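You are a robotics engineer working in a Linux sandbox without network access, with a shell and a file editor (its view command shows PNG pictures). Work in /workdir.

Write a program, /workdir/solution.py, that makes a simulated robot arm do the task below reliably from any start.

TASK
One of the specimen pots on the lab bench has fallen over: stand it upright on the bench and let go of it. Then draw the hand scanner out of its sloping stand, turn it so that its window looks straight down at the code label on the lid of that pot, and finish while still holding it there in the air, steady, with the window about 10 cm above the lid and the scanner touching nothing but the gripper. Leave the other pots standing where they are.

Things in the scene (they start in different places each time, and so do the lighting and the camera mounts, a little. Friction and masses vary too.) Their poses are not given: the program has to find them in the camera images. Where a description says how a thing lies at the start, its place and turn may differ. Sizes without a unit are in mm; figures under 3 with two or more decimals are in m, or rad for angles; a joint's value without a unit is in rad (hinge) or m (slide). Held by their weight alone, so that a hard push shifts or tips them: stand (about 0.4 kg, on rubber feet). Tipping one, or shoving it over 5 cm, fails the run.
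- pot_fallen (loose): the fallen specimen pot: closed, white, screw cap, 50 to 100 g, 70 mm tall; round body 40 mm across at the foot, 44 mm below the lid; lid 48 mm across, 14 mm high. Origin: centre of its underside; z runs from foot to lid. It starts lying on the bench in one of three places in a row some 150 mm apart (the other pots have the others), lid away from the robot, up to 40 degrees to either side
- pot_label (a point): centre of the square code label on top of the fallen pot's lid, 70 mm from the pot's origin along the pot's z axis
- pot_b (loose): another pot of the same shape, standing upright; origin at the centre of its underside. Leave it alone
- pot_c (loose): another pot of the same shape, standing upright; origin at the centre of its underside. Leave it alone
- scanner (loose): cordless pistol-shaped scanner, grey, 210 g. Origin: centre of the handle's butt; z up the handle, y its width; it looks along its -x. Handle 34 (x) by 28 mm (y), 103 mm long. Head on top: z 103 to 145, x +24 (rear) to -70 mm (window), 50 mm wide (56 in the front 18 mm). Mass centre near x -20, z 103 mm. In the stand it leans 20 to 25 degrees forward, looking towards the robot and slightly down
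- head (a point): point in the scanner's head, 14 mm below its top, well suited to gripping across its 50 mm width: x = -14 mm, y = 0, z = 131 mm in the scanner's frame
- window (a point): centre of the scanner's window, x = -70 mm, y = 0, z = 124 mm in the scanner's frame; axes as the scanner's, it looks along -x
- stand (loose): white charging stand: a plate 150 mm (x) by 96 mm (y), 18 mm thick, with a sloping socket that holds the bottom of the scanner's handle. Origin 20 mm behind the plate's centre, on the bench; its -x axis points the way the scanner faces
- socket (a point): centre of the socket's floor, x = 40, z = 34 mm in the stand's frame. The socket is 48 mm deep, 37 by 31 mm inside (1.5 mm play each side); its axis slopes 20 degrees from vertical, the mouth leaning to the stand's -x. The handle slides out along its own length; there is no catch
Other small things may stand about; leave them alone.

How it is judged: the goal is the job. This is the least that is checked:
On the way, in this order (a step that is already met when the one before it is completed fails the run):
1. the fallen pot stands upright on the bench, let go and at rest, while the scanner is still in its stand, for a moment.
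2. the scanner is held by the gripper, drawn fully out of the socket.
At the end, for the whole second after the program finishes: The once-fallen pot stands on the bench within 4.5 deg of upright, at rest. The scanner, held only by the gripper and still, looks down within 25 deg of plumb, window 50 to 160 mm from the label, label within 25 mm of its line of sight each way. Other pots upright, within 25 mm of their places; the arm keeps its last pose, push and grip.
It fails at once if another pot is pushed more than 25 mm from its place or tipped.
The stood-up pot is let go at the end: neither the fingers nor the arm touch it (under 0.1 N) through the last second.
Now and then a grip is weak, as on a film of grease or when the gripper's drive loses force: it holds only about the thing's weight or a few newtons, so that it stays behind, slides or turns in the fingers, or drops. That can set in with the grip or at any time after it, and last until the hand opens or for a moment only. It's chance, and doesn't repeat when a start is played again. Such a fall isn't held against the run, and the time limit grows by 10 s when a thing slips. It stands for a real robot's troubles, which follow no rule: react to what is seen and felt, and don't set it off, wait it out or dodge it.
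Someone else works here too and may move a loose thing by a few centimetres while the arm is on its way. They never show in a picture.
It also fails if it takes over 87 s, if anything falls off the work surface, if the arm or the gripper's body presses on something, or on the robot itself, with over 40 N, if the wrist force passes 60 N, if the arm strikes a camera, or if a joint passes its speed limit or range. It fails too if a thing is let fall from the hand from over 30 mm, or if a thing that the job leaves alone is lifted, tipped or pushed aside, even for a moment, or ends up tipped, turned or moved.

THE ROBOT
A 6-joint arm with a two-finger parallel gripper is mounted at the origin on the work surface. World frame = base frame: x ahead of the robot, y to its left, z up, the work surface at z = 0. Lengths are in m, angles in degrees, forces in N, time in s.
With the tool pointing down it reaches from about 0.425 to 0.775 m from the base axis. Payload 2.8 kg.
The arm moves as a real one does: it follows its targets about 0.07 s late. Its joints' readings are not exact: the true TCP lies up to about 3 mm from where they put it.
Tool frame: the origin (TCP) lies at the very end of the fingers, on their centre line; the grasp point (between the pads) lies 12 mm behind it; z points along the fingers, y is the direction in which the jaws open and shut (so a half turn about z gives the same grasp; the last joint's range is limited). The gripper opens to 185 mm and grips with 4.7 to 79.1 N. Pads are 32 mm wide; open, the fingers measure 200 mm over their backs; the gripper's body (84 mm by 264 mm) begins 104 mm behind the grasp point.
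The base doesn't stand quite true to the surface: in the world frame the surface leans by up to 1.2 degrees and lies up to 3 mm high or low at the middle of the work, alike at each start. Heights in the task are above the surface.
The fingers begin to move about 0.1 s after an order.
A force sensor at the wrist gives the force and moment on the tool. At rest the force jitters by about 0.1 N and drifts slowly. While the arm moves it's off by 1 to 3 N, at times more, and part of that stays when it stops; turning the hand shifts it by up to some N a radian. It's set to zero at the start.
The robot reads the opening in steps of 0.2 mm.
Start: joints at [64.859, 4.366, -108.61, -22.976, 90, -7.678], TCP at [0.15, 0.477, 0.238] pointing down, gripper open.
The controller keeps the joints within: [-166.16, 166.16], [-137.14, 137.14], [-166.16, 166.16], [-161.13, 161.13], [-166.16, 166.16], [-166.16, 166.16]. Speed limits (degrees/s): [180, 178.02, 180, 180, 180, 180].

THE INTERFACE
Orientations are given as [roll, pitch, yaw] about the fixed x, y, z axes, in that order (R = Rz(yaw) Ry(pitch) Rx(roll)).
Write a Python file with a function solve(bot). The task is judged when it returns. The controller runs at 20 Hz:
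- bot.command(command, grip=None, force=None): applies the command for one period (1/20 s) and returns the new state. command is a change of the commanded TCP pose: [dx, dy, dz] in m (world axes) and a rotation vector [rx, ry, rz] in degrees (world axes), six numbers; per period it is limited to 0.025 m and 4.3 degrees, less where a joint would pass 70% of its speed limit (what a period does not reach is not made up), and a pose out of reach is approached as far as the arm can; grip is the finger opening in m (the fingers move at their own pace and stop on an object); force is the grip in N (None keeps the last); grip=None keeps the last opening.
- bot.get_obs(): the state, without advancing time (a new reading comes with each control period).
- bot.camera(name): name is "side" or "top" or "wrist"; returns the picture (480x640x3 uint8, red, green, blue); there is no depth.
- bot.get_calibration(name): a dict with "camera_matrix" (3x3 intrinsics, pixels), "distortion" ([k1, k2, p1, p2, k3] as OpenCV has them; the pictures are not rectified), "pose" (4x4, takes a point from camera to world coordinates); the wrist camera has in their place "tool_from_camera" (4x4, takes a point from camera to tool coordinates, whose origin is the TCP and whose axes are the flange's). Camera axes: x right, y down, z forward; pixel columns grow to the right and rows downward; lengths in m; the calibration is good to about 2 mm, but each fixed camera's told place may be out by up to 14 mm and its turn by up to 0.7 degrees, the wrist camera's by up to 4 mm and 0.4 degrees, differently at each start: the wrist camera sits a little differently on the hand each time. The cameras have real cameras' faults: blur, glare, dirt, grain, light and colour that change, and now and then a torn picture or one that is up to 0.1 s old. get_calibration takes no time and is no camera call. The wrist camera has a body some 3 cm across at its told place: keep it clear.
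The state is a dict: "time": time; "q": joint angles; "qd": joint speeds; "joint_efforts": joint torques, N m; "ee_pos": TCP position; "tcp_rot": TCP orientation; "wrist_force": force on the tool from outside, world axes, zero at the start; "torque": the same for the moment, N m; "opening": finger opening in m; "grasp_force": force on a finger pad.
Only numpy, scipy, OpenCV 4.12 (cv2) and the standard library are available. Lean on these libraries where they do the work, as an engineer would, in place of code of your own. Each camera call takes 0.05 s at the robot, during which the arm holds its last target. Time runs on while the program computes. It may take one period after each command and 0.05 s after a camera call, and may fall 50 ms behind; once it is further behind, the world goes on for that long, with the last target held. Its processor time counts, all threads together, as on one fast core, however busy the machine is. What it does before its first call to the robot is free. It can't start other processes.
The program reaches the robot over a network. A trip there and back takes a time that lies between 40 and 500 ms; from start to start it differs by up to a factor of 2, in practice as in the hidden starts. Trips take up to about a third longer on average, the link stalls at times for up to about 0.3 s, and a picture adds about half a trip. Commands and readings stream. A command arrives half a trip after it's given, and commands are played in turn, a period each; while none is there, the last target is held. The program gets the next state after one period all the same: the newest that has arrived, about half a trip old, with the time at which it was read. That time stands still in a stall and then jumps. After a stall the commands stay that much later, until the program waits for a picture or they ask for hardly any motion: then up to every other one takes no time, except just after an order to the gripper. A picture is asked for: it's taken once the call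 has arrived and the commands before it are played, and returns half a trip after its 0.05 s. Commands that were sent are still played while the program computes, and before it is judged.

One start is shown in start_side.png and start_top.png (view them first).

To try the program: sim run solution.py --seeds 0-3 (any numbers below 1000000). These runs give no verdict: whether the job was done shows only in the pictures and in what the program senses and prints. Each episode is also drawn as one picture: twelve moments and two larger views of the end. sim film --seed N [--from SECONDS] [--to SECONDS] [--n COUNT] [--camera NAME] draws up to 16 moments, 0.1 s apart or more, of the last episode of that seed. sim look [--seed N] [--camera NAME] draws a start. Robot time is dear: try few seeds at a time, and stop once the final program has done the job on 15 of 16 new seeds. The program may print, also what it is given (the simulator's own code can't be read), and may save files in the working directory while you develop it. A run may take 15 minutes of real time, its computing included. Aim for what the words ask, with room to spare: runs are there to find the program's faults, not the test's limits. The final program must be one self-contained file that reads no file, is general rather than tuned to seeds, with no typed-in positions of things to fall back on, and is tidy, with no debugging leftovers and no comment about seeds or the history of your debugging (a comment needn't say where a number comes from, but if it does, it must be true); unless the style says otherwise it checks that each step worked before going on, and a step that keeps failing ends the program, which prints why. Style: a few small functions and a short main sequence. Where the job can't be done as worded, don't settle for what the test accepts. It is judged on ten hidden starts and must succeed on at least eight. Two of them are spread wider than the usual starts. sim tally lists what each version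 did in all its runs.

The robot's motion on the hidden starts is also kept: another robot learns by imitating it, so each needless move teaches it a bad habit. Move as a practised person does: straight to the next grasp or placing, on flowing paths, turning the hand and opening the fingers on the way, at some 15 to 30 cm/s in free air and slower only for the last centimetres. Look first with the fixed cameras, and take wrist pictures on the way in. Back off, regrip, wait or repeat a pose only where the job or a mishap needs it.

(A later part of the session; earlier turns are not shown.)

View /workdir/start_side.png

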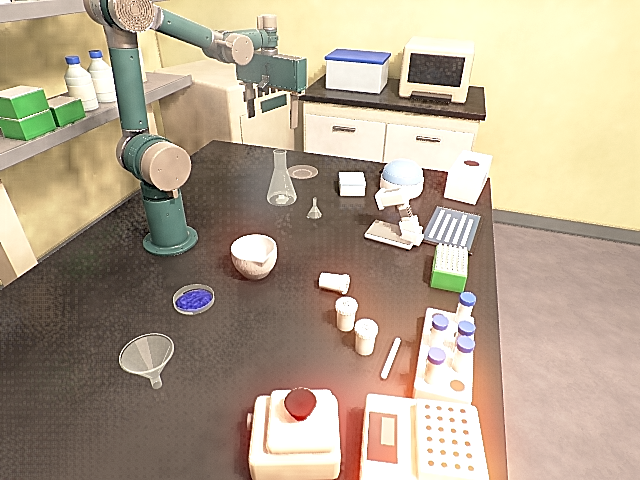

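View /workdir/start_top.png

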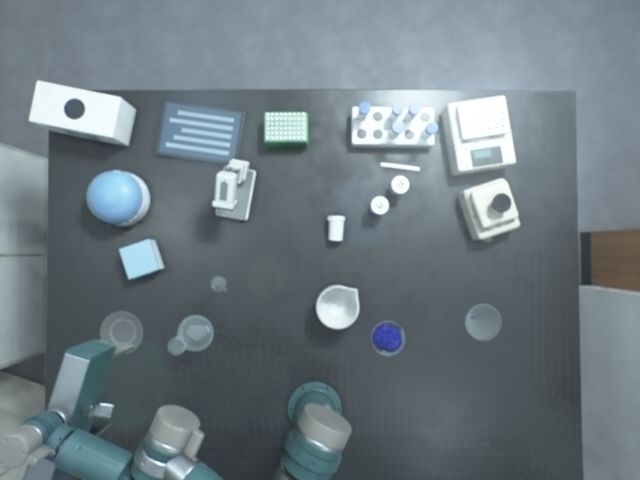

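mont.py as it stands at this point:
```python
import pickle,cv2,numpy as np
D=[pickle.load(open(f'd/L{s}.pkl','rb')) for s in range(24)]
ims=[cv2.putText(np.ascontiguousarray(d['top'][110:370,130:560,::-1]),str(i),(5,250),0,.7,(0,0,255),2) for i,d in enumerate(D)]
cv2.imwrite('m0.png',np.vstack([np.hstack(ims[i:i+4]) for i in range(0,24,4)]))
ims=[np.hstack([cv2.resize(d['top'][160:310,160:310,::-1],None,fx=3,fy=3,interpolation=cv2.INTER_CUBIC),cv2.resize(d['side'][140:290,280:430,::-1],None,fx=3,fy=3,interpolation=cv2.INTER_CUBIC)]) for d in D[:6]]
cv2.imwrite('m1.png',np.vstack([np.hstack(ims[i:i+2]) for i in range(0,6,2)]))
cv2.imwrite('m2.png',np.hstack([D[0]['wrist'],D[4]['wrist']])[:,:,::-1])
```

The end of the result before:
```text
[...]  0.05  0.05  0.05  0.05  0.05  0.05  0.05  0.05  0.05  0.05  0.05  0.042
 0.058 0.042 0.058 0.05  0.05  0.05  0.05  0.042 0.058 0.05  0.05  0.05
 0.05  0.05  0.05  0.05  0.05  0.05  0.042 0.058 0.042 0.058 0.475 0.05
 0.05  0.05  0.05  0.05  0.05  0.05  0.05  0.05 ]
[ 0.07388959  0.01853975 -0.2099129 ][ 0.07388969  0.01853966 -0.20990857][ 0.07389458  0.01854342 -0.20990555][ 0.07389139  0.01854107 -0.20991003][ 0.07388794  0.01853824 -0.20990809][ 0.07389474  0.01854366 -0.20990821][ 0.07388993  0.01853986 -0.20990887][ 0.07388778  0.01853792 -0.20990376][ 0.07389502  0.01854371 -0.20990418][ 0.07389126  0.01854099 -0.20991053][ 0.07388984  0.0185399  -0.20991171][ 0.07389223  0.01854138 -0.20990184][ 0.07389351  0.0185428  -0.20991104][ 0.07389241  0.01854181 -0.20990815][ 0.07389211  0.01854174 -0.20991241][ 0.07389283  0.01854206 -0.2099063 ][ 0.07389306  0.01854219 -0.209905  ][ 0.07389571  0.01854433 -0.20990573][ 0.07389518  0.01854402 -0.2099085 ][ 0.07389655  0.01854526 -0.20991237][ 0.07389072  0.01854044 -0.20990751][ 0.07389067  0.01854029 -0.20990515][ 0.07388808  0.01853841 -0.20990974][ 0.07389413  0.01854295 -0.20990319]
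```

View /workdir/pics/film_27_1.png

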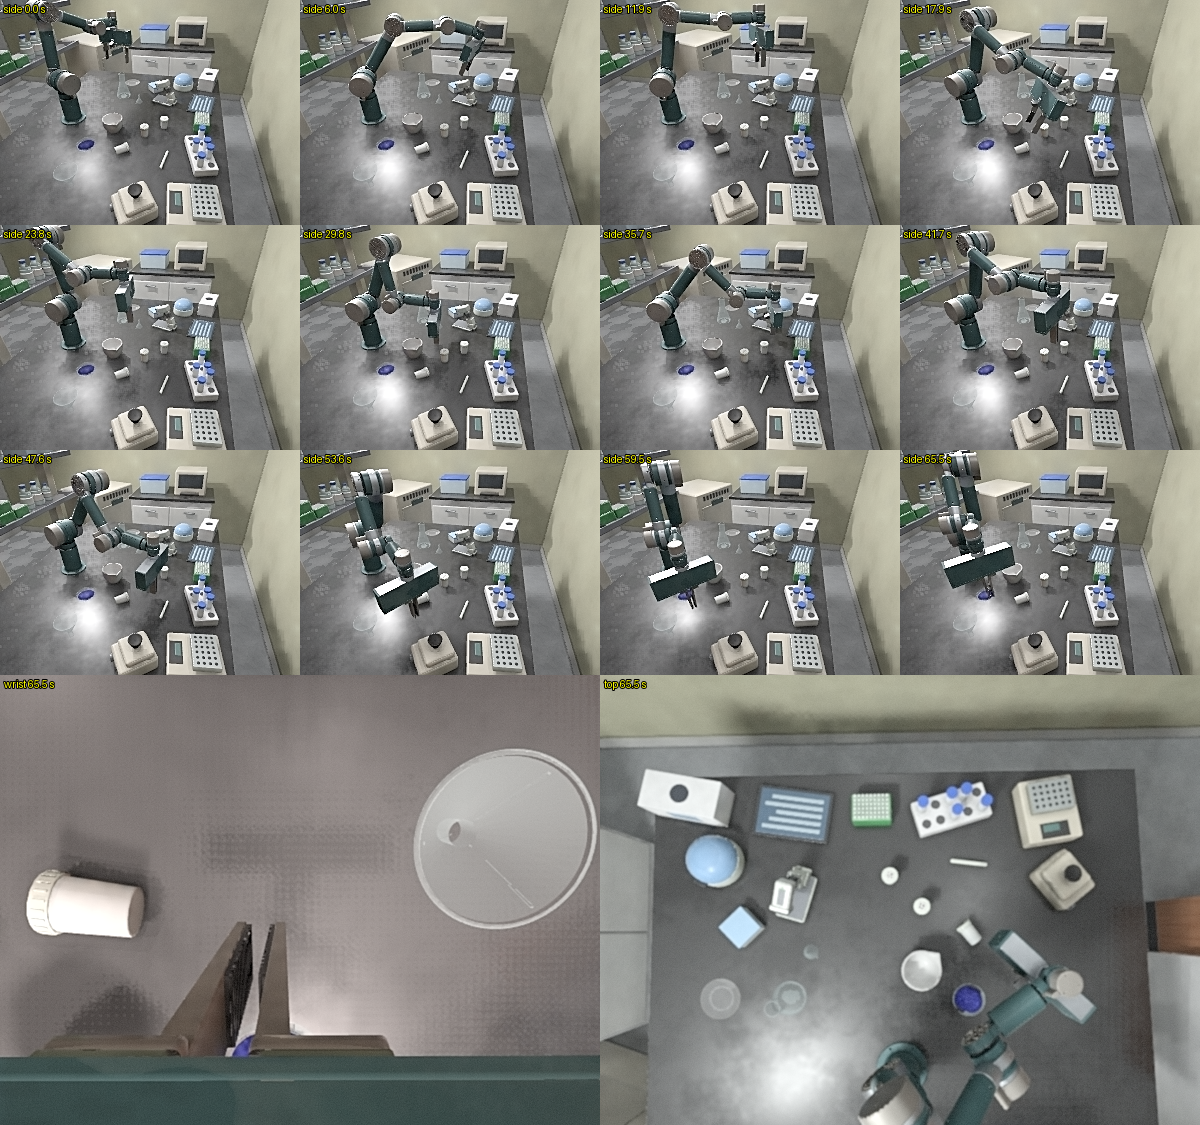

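```bash
cd /workdir; python3 -c "
import pickle,cv2,numpy as np
log,p=pickle.load(open('d/ex1.pkl','rb'))
def c(i,x,y,n='wrist',w=260):return cv2.resize((255*(p[i][n][y:y+w,x:x+w,::-1]/255)**.7).astype('uint8'),(640,640),interpolation=cv2.INTER_CUBIC)
cv2.imwrite('m0.png',np.vstack([np.hstack([c(1,180,20),c(3,170,20),c(4,190,110)]),np.hstack([c(5,210,70),c(7,240,140,w=160),c(5,240,20,'side',220)])]))"
```

View /workdir/m0.png

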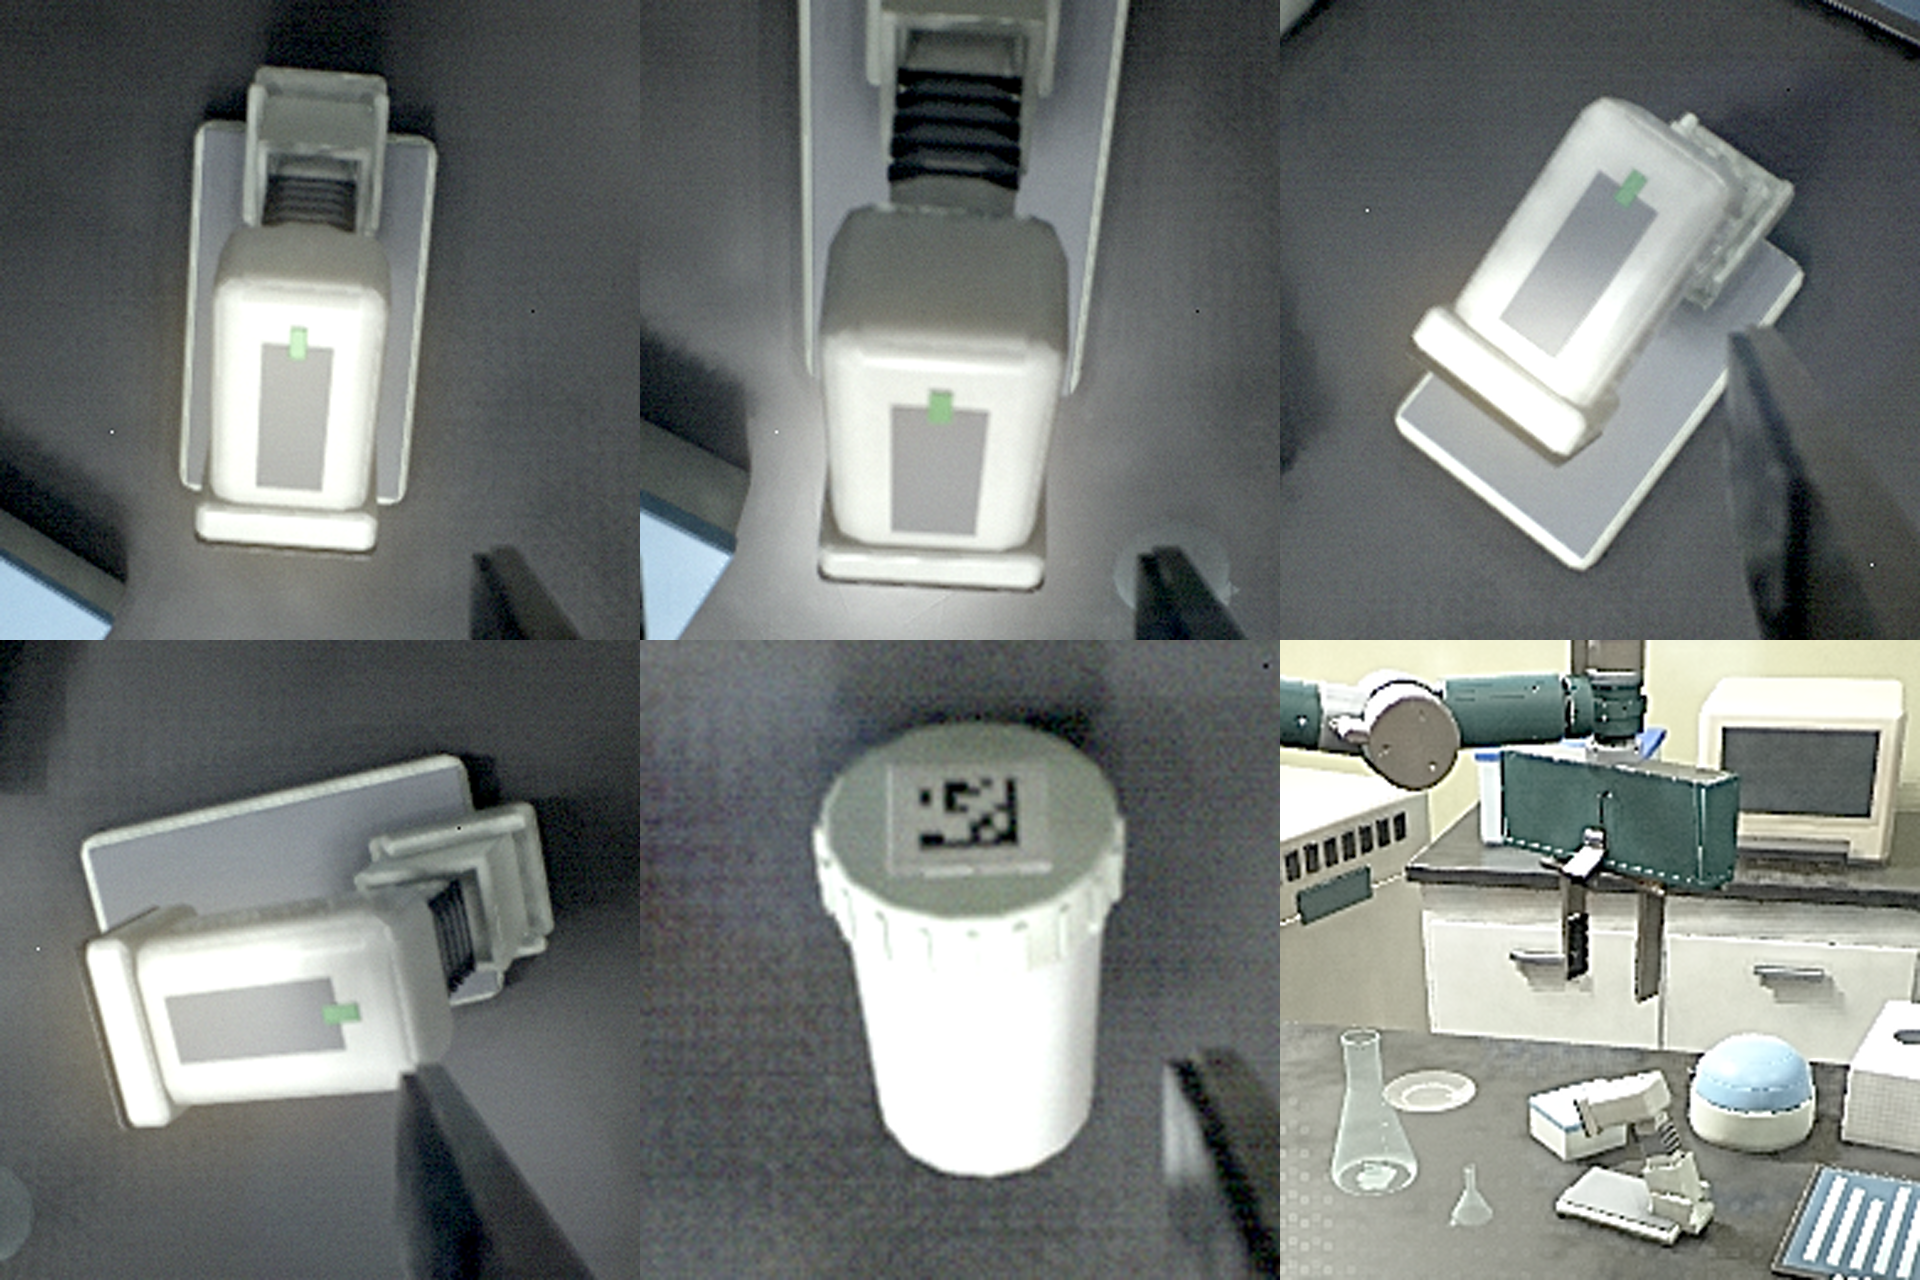

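```bash
cd /workdir; cat > tri.py <<'E'
import pickle,numpy as np
from scipy.spatial.transform import Rotation as Rot
np.set_printoptions(precision=4,suppress=True)
log,p=pickle.load(open('d/ex1.pkl','rb'))
off={1:(180,20,0,0),3:(170,20,640,0),4:(190,110,1280,0),5:(210,70,0,640)}
def tri(d):
    A=0;b=0;L=[]
    for i,(X,Y) in d.items():
        x0,y0,ox,oy=off[i];u=[x0+(X-ox+.5)*260/640-.5,y0+(Y-oy+.5)*260/640-.5,1]
        o=p[i]['obs'];T=np.eye(4);T[:3,:3]=Rot.from_euler('xyz',o['tcp_rot'],degrees=True).as_matrix();T[:3,3]=o['ee_pos'];T=T@p[i]['wrist_cal']['tool_from_camera']
        r=T[:3,:3]@np.linalg.solve(p[i]['wrist_cal']['camera_matrix'],u);r/=np.linalg.norm(r);M=np.eye(3)-np.outer(r,r);A=A+M;b=b+M@T[:3,3];L.append((M,T[:3,3]))
    x=np.linalg.solve(A,b);print(x,[round(np.linalg.norm(M@(x-t))*1e3,1) for M,t in L]);return x
RL=tri({1:(262,343),3:(891,405),4:(1603,171),5:(331,977)});RR=tri({1:(333,347),3:(989,409),4:(1657,211),5:(345,1050)})
FR=tri({1:(323,491),3:(976,535),4:(1555,358),5:(181,1065)});FL=tri({1:(256,487),3:(891,531),4:(1501,318),5:(165,997)})
x=(RL+RR-FR-FL)/2;print(np.linalg.norm(x),np.linalg.norm(RL-RR),np.degrees(np.arcsin(x[2]/np.linalg.norm(x))));x/=np.linalg.norm(x)
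y=RL+FL-RR-FR;y/=np.linalg.norm(y);R=np.c_[x,y,np.cross(x,y)];c=(RL+RR+FR+FL)/4
for d in({1:(196,541),3:(819,577),4:(1412,335),5:(86,943)},{1:(375,551),3:(1043,589),4:(1566,457),5:(126,1128)},{1:(200,503),4:(1439,305),5:(113,937)},{1:(300,283),3:(944,345),4:(1668,135),5:(392,1000)},{1:(303,228),3:(957,210),5:(447,990)}):print('  ',(tri(d)-c)@R)
a=tri({1:(180,488),4:(1394,420),5:(80,840)});b=tri({1:(404,504),4:(1582,573)});e=tri({1:(198,120),5:(462,752)});f=tri({1:(437,140),4:(1806,275)})
X=e+f-a-b;X[2]=0;X/=np.linalg.norm(X);S=np.c_[X,np.cross([0,0,1],X),[0,0,1]];O=(a+b+e+f)/4+X*.02-[0,0,.018];print(O,X,(c-O)@S)
print((tri({1:(258,68),4:(1688,115),5:(528,803)})-O)@S,(tri({1:(386,76),4:(1793,185),5:(553,930)})-O)@S)
E
python3 tri.py
```

```text
[0.5563 0.3337 0.1725] [np.float64(1.6), np.float64(3.5), np.float64(3.2), np.float64(2.4)]
[0.5503 0.3149 0.1721] [np.float64(1.4), np.float64(2.9), np.float64(2.1), np.float64(2.7)]
[0.5067 0.3286 0.1531] [np.float64(0.9), np.float64(2.9), np.float64(1.9), np.float64(2.3)]
[0.5126 0.3477 0.1529] [np.float64(1.4), np.float64(3.4), np.float64(2.9), np.float64(2.4)]
0.04971357887052616 0.01967661730243019 22.81342839060182
[0.5001 0.3706 0.1483] [np.float64(1.6), np.float64(3.2), np.float64(3.1), np.float64(1.9)]
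   [-0.0441  0.0281  0.0028]
[0.4823 0.3176 0.1466] [np.float64(1.1), np.float64(2.3), np.float64(2.2), np.float64(1.2)]
   [-0.0456 -0.0278  0.0019]
[0.5095 0.3662 0.1465] [np.float64(2.1), np.float64(2.0), np.float64(1.4)]
   [-0.0353  0.0267 -0.0029]
[0.5692 0.3199 0.1765] [np.float64(1.8), np.float64(2.5), np.float64(2.4), np.float64(1.8)]
   [ 0.0416  0.0006 -0.0025]
[0.5851 0.314  0.1588] [np.float64(3.0), np.float64(4.3), np.float64(5.7)]
   [ 0.0504 -0.0004 -0.0254]
[0.4898 0.3943 0.0111] [np.float64(3.1), np.float64(2.0), np.float64(1.3)]
[0.4601 0.3051 0.0059] [np.float64(1.0), np.float64(1.0)]
[0.6317 0.3505 0.0297] [np.float64(0.1), np.float64(0.1)]
[ 0.605   0.259  -0.0036] [np.float64(0.9), np.float64(0.9)]
[ 0.5657  0.3212 -0.0072] [ 0.9542 -0.2992  0.    ] [-0.0357 -0.0007  0.1699]
[0.6441 0.3235 0.0279] [np.float64(1.0), np.float64(2.0), np.float64(1.8)]
[0.6307 0.2755 0.0251] [np.float64(1.4), np.float64(1.3), np.float64(1.8)]
[0.0741 0.0256 0.0351] [ 0.0757 -0.0242  0.0323]
```

```bash
cd /workdir; cat > vis.py <<'E'
import itertools
import cv2
import numpy as np
from scipy.optimize import least_squares
from scipy.spatial import ConvexHull
from scipy.spatial.transform import Rotation

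inv, norm = np.linalg.inv, np.linalg.norm


def pose(xyz=(0, 0, 0), yaw=0, pitch=0, roll=0):
    T = np.eye(4)
    T[:3, :3] = Rotation.from_euler("ZYX", [yaw, pitch, roll], degrees=True).as_matrix()
    T[:3, 3] = xyz
    return T


def apply(T, points):
    return np.asarray(points) @ T[:3, :3].T + T[:3, 3]


def box(x, y, z, chamfer=0):
    """Corners of a box, given in mm by its extent along x, half its width, its extent along z."""
    corners = np.array(list(itertools.product(x, (-y, y), z)), float)
    inward = np.sign(corners.mean(0) - corners) * chamfer
    return np.vstack([corners + inward * (1 - axis) for axis in np.eye(3)]) / 1000


def lathe(*rings):
    """Points of a round body, given as (radius, z) in mm."""
    a = np.linspace(0, 2 * np.pi, 32, endpoint=False)
    return np.vstack([np.c_[r * np.cos(a), r * np.sin(a), z + 0 * a] for r, z in rings]) / 1000


def part(points, shade=1):
    """A convex piece of a model: lighter (1) or darker (-1) than its surroundings, or 0: it only hides."""
    return points, np.unique(ConvexHull(points).equations.round(6), axis=0), shade


def moved(T, model):
    return [(apply(T, points), planes @ inv(T), shade) for points, planes, shade in model]


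POT = [part(lathe((20, 0), (22, 56))), part(lathe((24, 56), (24, 70)))]
SCANNER = [part(box((-54, 24), 25, (103, 145), 6)), part(box((-70, -54), 28, (100, 148), 3)),
           part(box((-17, 17), 14, (0, 104), 3), 0), part(box((-48, 2), 10, (145, 145.3)), -1)]
DOCKED = pose((0.0415, 0, 0.035), pitch=-23)
STAND = [part(box((-95, 55), 48, (0, 18), 3)), part(box((15, 75), 25, (18, 36)), 0),
         part(apply(pose((0.04, 0, 0.034), pitch=-20), box((-24, 24), 21, (-10, 48))), 0)]
STATION = STAND + moved(DOCKED, SCANNER)


class View:
    """One undistorted picture with its projection and its edges."""

    def __init__(self, image, calibration, world_from_camera, hidden_by=(), blur=1.0):
        K = calibration["camera_matrix"]
        self.image = cv2.undistort(image, K, calibration["distortion"]) if calibration["distortion"].any() else image
        self.P, self.eye = K @ inv(world_from_camera)[:3], world_from_camera[:3, 3]
        self.hidden_by = list(hidden_by)
        grey = np.sqrt(cv2.cvtColor(self.image, cv2.COLOR_RGB2GRAY).astype(np.float32) * 255 + 2000)
        self.fine, self.coarse = (self.edges(grey, s) for s in (blur, 1.8*blur))

    @staticmethod
    def edges(grey, sigma):
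        smooth = cv2.GaussianBlur(grey, (0, 0), sigma)
        gx, gy = (cv2.Sobel(smooth, cv2.CV_32F, dx, 1 - dx, scale=sigma / 8) for dx in (1, 0))
        size = np.sqrt(gx * gx + gy * gy + 6 ** 2)
        return cv2.merge([gx / size, gy / size, size])

    def project(self, points):
        h = apply(self.P, points)
        return h[..., :2] / h[..., 2:]


def sample(field, pixels):
    return cv2.remap(field, pixels.astype(np.float32), None, cv2.INTER_LINEAR)


def outline(model, T, view, count=120):
    """Visible outline of a model: world points, and image directions in which it gets lighter there."""
    parts, points, normals = moved(T, model), [], []
    hulls = []
    for corners, _, shade in parts:
        if shade:
            pixels = view.project(corners)
            loop = cv2.convexHull(pixels.astype(np.float32), returnPoints=False)[:, 0]
            loop = np.r_[loop, loop[0]]
            sides = np.diff(pixels[loop], axis=0)
            hulls.append((corners[loop], sides, np.r_[0, np.cumsum(norm(sides, axis=1))], shade))
    spacing = sum(arc[-1] for _, _, arc, _ in hulls) / count
    for corners, sides, arc, shade in hulls:
        s = np.arange(spacing / 2, arc[-1], spacing)
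        points.append(np.stack([np.interp(s, arc, c) for c in corners.T], 1))
        side = sides[np.searchsorted(arc, s) - 1]
        normals.append(shade * side[:, ::-1] * [-1, 1] / norm(side, axis=1)[:, None])
    points, normals = np.vstack(points), np.vstack(normals)
    pixels = view.project(points)
    seen = ((pixels > 3) & (pixels < [636, 476])).all(1)
    for _, planes, _ in parts + view.hidden_by:
        height = points @ planes[:, :3].T + planes[:, 3] + 0.0002
        slope = (view.eye - points) @ planes[:, :3].T + 1e-12
        enter = np.where(slope < 0, -height / slope, 0).max(1)
        leave = np.where(slope > 0, -height / slope, 1).min(1)
        seen &= np.maximum(enter, 0) >= leave
    return points[seen], normals[seen]


def search(model, view, poses, shifts, keep):
    """The best few of all poses, each moved by all shifts, by how well the picture's edges follow the outline."""
    scores = np.zeros((len(poses), len(shifts)))
    moves = (shifts @ view.P[:, :3].T).astype(np.float32)
    for row, T in zip(scores, poses):
        points, normals = outline(model, T, view, 60)
        if len(points) > 10:
            u, v, w = (m[:, None] + h for m, h in zip(moves.T, apply(view.P, points).astype(np.float32).T))
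            g = cv2.remap(view.coarse, u / w, v / w, cv2.INTER_NEAREST)
            n = normals.astype(np.float32)
            row[:] = (g[..., 0] @ n[:, 0] + g[..., 1] @ n[:, 1]) / len(n)
    best, found = scores.max(0), []
    for _ in range(keep):
        i = best.argmax()
        found.append(pose(shifts[i]) @ poses[scores[:, i].argmax()])
        best[norm(shifts - shifts[i], axis=1) < 0.02] = -1
    return found


def fit(model, view, T, freedom, frame=np.eye(3)):
    """Pull the outline onto the edges. freedom: likely error (mm, degrees) along and about the frame's axes."""
    centre = apply(T, np.vstack([p for p, _, _ in model]).mean(0))
    free = np.flatnonzero(freedom)
    basis = (np.kron(np.eye(2), frame) * freedom * np.repeat([0.001, np.pi / 180], 3))[:, free]

    def motion(x):
        M = np.eye(4)
        M[:3, :3] = cv2.Rodrigues(basis[3:] @ x)[0]
        M[:3, 3] = basis[:3] @ x + centre - M[:3, :3] @ centre
        return M

    x = np.zeros(len(free))
    for reach in (6, 4, 2.5, 1.5):
        points, normals = outline(model, motion(x) @ T, view)
        if len(points) < 20:
            return 0, T
        steps = np.linspace(-reach, reach, 13)
        trials = view.project(points)[:, None] + steps[:, None] * normals[:, None]
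        g = sample(view.fine, trials)
        agreement = (g[..., :2] * normals[:, None]).sum(2)
        pick = np.arange(len(points)), (agreement * np.sqrt(g[..., 2]) * (1 - 0.4 * (steps / reach) ** 2)).argmax(1)
        weight, local = agreement[pick].clip(0) ** 2, apply(inv(motion(x)), points)
        x = least_squares(lambda x: np.r_[weight * ((view.project(apply(motion(x), local)) - trials[pick]) * normals).sum(1), x],
                          x, loss="soft_l1", f_scale=0.7, max_nfev=3).x
    return agreement[:, 4:9].max(1).clip(0).mean(), motion(x) @ T


def grid(x, y, step):
    X, Y = np.mgrid[-x:x + step / 2:step, -y:y + step / 2:step]
    return np.c_[X.ravel(), Y.ravel(), 0 * X.ravel()]


def locate(model, view, poses, shifts, freedom=(20, 20, 0, 0, 0, 15), keep=3):
    return sorted((fit(model, view, T, freedom) for T in search(model, view, poses, shifts, keep)), key=lambda f: -f[0])


LYING = pose((-0.035, 0, 0.02), pitch=86)
E
cat > dev.py <<'E'
import cv2,numpy as np
def draw(im,model,T,view,col,outline,sc=1,txt=None):
    p,n=outline(model,T,view);u=view.project(p)
    for a in u: cv2.circle(im,tuple(int(v) for v in ((a+.5)*sc)),1 if sc>1 else 0,col,-1)
    if txt and len(u): cv2.putText(im,txt,tuple(int(v) for v in u.max(0)*sc),0,.45,col,1)
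def tile(ims,w):
    ims=list(ims)
    while len(ims)%w: ims.append(ims[0]*0)
    return np.vstack([np.hstack(ims[i:i+w]) for i in range(0,len(ims),w)])
E
cat > t1.py <<'E'
from vis import *;from dev import *;import pickle,time
cv2.setNumThreads(1)
ims=[]
for s in range(24):
    d=pickle.load(open(f'd/L{s}.pkl','rb'));t=time.time()
    v=View(d['top'],d['top_cal'],d['top_cal']['pose'])
    G=grid(.22,.42,.006);C=pose((.55,-.05,0))
    st=locate(STATION,v,[pose((.6,.2,0),y) for y in range(-45,60,8)],grid(.2,.3,.007))
    up=locate(POT,v,[C],G,keep=4);ly=locate(POT,v,[C@pose(yaw=y)@LYING for y in range(-55,56,14)],G,keep=5)
    print(s,round(time.time()-t,2),[np.round([f[0] for f in x],2) for x in(st,up,ly)],st[0][1][:2,3].round(3),np.degrees(np.arctan2(st[0][1][1,0],st[0][1][0,0])).round(),ly[0][1][:2,3].round(3),np.degrees(np.arctan2(ly[0][1][1,2],ly[0][1][0,2])).round())
    im=v.image[:,:,::-1].copy()
    draw(im,STATION,st[0][1],v,(0,0,255),outline)
    for f in up[:2]:draw(im,POT,f[1],v,(255,0,0),outline)
    draw(im,POT,ly[0][1],v,(0,0,255),outline);ims.append(im[130:340,140:520])
cv2.imwrite('m0.png',cv2.resize(tile(ims,4),None,fx=1.3,fy=1.3))
log,p=pickle.load(open('d/ex1.pkl','rb'));ims=[]
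for d in p[1:]:
    o=d['obs'];T=pose(o['ee_pos'],*o['tcp_rot'][::-1]);v=View(d['wrist'],d['wrist_cal'],T@d['wrist_cal']['tool_from_camera'],blur=1.3);t=time.time()
    if d['tag']=='sc':M=STATION;f=locate(M,v,[pose((.56,.32,0),y) for y in range(-40,10,6)],grid(.06,.06,.003),(20,20,3,1,1,15))
    else:M=POT;f=locate(M,v,[pose((.41,-.2,0),y)@LYING for y in range(5,70,8)],grid(.06,.06,.003))
    print(time.time()-t,[round(a[0],2) for a in f],f[0][1][:3,3].round(4),Rotation.from_matrix(f[0][1][:3,:3]).as_euler('ZYX',degrees=True).round(1))
    im=cv2.resize(v.image[:,:,::-1],None,fx=2,fy=2);draw(im,M,f[0][1],v,(0,0,255),outline,2);ims.append(im[:720,380:860])
cv2.imwrite('m1.png',tile(ims,4))
E
OMP_NUM_THREADS=1 python3 t1.py
```

View /workdir/m0.png

View /workdir/m1.png

```text
0 0.26 [array([0.69, 0.64, 0.57]), array([0.96, 0.94, 0.73, 0.67]), array([0.78, 0.6 , 0.58, 0.56, 0.52])] [0.478 0.263] 5.0 [0.508 0.126] -40.0
1 0.24 [array([0.74, 0.41, 0.33]), array([0.97, 0.97, 0.76, 0.73]), array([0.82, 0.81, 0.58, 0.52, 0.46])] [0.555 0.343] -17.0 [ 0.381 -0.225] 39.0
2 0.2 [array([0.8 , 0.59, 0.49]), array([0.98, 0.94, 0.79, 0.69]), array([0.81, 0.73, 0.56, 0.56, 0.54])] [0.572 0.186] 5.0 [ 0.539 -0.202] -31.0
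3 0.19 [array([0.75, 0.74, 0.36]), array([0.97, 0.97, 0.64, 0.56]), array([0.83, 0.62, 0.59, 0.57, 0.53])] [0.571 0.311] -7.0 [ 0.523 -0.438] 20.0
4 0.22 [array([0.8 , 0.79, 0.58]), array([0.96, 0.94, 0.78, 0.69]), array([0.8 , 0.61, 0.59, 0.57, 0.56])] [0.599 0.301] 45.0 [ 0.504 -0.22 ] -53.0
5 0.2 [array([0.69, 0.41, 0.36]), array([0.96, 0.93, 0.72, 0.72]), array([0.8 , 0.58, 0.52, 0.52, 0.5 ])] [0.649 0.255] 1.0 [0.435 0.098] -7.0
6 0.19 [array([0.79, 0.78, 0.56]), array([0.97, 0.96, 0.75, 0.63]), array([0.82, 0.62, 0.59, 0.57, 0.51])] [0.626 0.287] -7.0 [0.469 0.045] -5.0
7 0.19 [array([0.81, 0.81, 0.47]), array([0.97, 0.96, 0.78, 0.68]), array([0.79, 0.63, 0.56, 0.51, 0.44])] [0.583 0.225] 7.0 [0.585 0.065] -32.0
8 0.19 [array([0.83, 0.83, 0.82]), array([0.98, 0.94, 0.76, 0.63]), array([0.82, 0.61, 0.53, 0.52, 0.51])] [0.543 0.293] -16.0 [ 0.457 -0.144] 32.0
9 0.19 [array([0.56, 0.35, 0.32]), array([0.94, 0.84, 0.74, 0.61]), array([0.79, 0.79, 0.55, 0.5 , 0.41])] [0.673 0.316] 12.0 [0.595 0.074] 17.0
10 0.2 [array([0.69, 0.47, 0.37]), array([0.98, 0.96, 0.75, 0.56]), array([0.81, 0.57, 0.51, 0.51, 0.35])] [0.574 0.388] 18.0 [0.502 0.015] -25.0
11 0.19 [array([0.58, 0.54, 0.37]), array([0.91, 0.78, 0.74, 0.6 ]), array([0.77, 0.5 , 0.48, 0.46, 0.38])] [0.458 0.152] 30.0 [ 0.549 -0.11 ] -35.0
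12 0.19 [array([0.79, 0.79, 0.37]), array([0.95, 0.94, 0.78, 0.66]), array([0.8 , 0.54, 0.49, 0.43, 0.37])] [0.527 0.385] 34.0 [0.623 0.118] -4.0
13 0.19 [array([0.68, 0.67, 0.67]), array([0.97, 0.95, 0.75, 0.74]), array([0.81, 0.59, 0.57, 0.52, 0.51])] [0.566 0.334] 15.0 [0.478 0.057] -4.0
14 0.2 [array([0.82, 0.82, 0.54]), array([0.98, 0.97, 0.69, 0.59]), array([0.83, 0.57, 0.57, 0.56, 0.5 ])] [0.585 0.174] -10.0 [ 0.427 -0.276] 37.0
15 0.2 [array([0.81, 0.8 , 0.48]), array([0.97, 0.95, 0.76, 0.62]), array([0.78, 0.55, 0.51, 0.51, 0.5 ])] [0.583 0.163] -9.0 [ 0.482 -0.249] -33.0
16 0.2 [array([0.84, 0.69, 0.39]), array([0.96, 0.93, 0.75, 0.66]), array([0.82, 0.59, 0.57, 0.56, 0.53])] [0.581 0.357] -0.0 [ 0.442 -0.102] 0.0
17 0.21 [array([0.69, 0.37, 0.35]), array([0.97, 0.94, 0.75, 0.69]), array([0.79, 0.55, 0.52, 0.52, 0.49])] [0.608 0.339] 9.0 [ 0.408 -0.19 ] -35.0
18 0.23 [array([0.67, 0.67, 0.36]), array([0.96, 0.88, 0.71, 0.67]), array([0.77, 0.56, 0.56, 0.46, 0.37])] [0.617 0.293] 1.0 [ 0.546 -0.085] -39.0
19 0.22 [array([0.82, 0.82, 0.43]), array([0.97, 0.97, 0.63, 0.62]), array([0.59, 0.53, 0.53, 0.45, 0.44])] [0.548 0.347] 29.0 [ 0.716 -0.428] 6.0
20 0.2 [array([0.82, 0.61, 0.58]), array([0.97, 0.91, 0.72, 0.67]), array([0.82, 0.67, 0.62, 0.58, 0.48])] [0.619 0.115] 30.0 [ 0.383 -0.189] 3.0
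21 0.19 [array([0.83, 0.36, 0.35]), array([0.97, 0.96, 0.78, 0.69]), array([0.8 , 0.62, 0.6 , 0.52, 0.48])] [0.483 0.374] 23.0 [0.628 0.047] -34.0
22 0.19 [array([0.85, 0.84, 0.45]), array([0.98, 0.97, 0.8 , 0.66]), array([0.8 , 0.61, 0.57, 0.56, 0.46])] [0.53  0.285] 16.0 [0.595 0.032] 12.0
23 0.19 [array([0.83, 0.76, 0.49]), array([0.98, 0.91, 0.76, 0.69]), array([0.78, 0.63, 0.56, 0.56, 0.51])] [0.603 0.199] -2.0 [ 0.507 -0.089] -12.0
0.04549407958984375 [np.float64(0.8), np.float64(0.65), np.float64(0.47)] [ 0.5669  0.3235 -0.0023] [-17.4  -0.5   0.6]
0.0456852912902832 [np.float64(0.68), np.float64(0.49), np.float64(0.41)] [ 0.5635  0.3243 -0.    ] [-17.   -0.1   0.4]
0.04604172706604004 [np.float64(0.69), np.float64(0.48), np.float64(0.44)] [0.5659 0.3259 0.    ] [-17.4  -0.2   0.7]
0.047481536865234375 [np.float64(0.71), np.float64(0.39), np.float64(0.29)] [ 0.5644  0.3208 -0.0062] [-17.4   0.8   0.1]
0.045130014419555664 [np.float64(0.72), np.float64(0.46), np.float64(0.33)] [ 0.5662  0.3194 -0.0016] [-17.3  -0.2   0.8]
0.03367805480957031 [np.float64(0.82), np.float64(0.41), np.float64(0.37)] [ 0.3898 -0.2476  0.02  ] [37.9 86.   0. ]
0.03338980674743652 [np.float64(0.81), np.float64(0.5), np.float64(0.49)] [ 0.3898 -0.2485  0.02  ] [38.2 86.  -0. ]
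0.03385806083679199 [np.float64(0.84), np.float64(0.68), np.float64(0.5)] [ 0.3858 -0.2462  0.02  ] [38.1 86.  -0. ]
```

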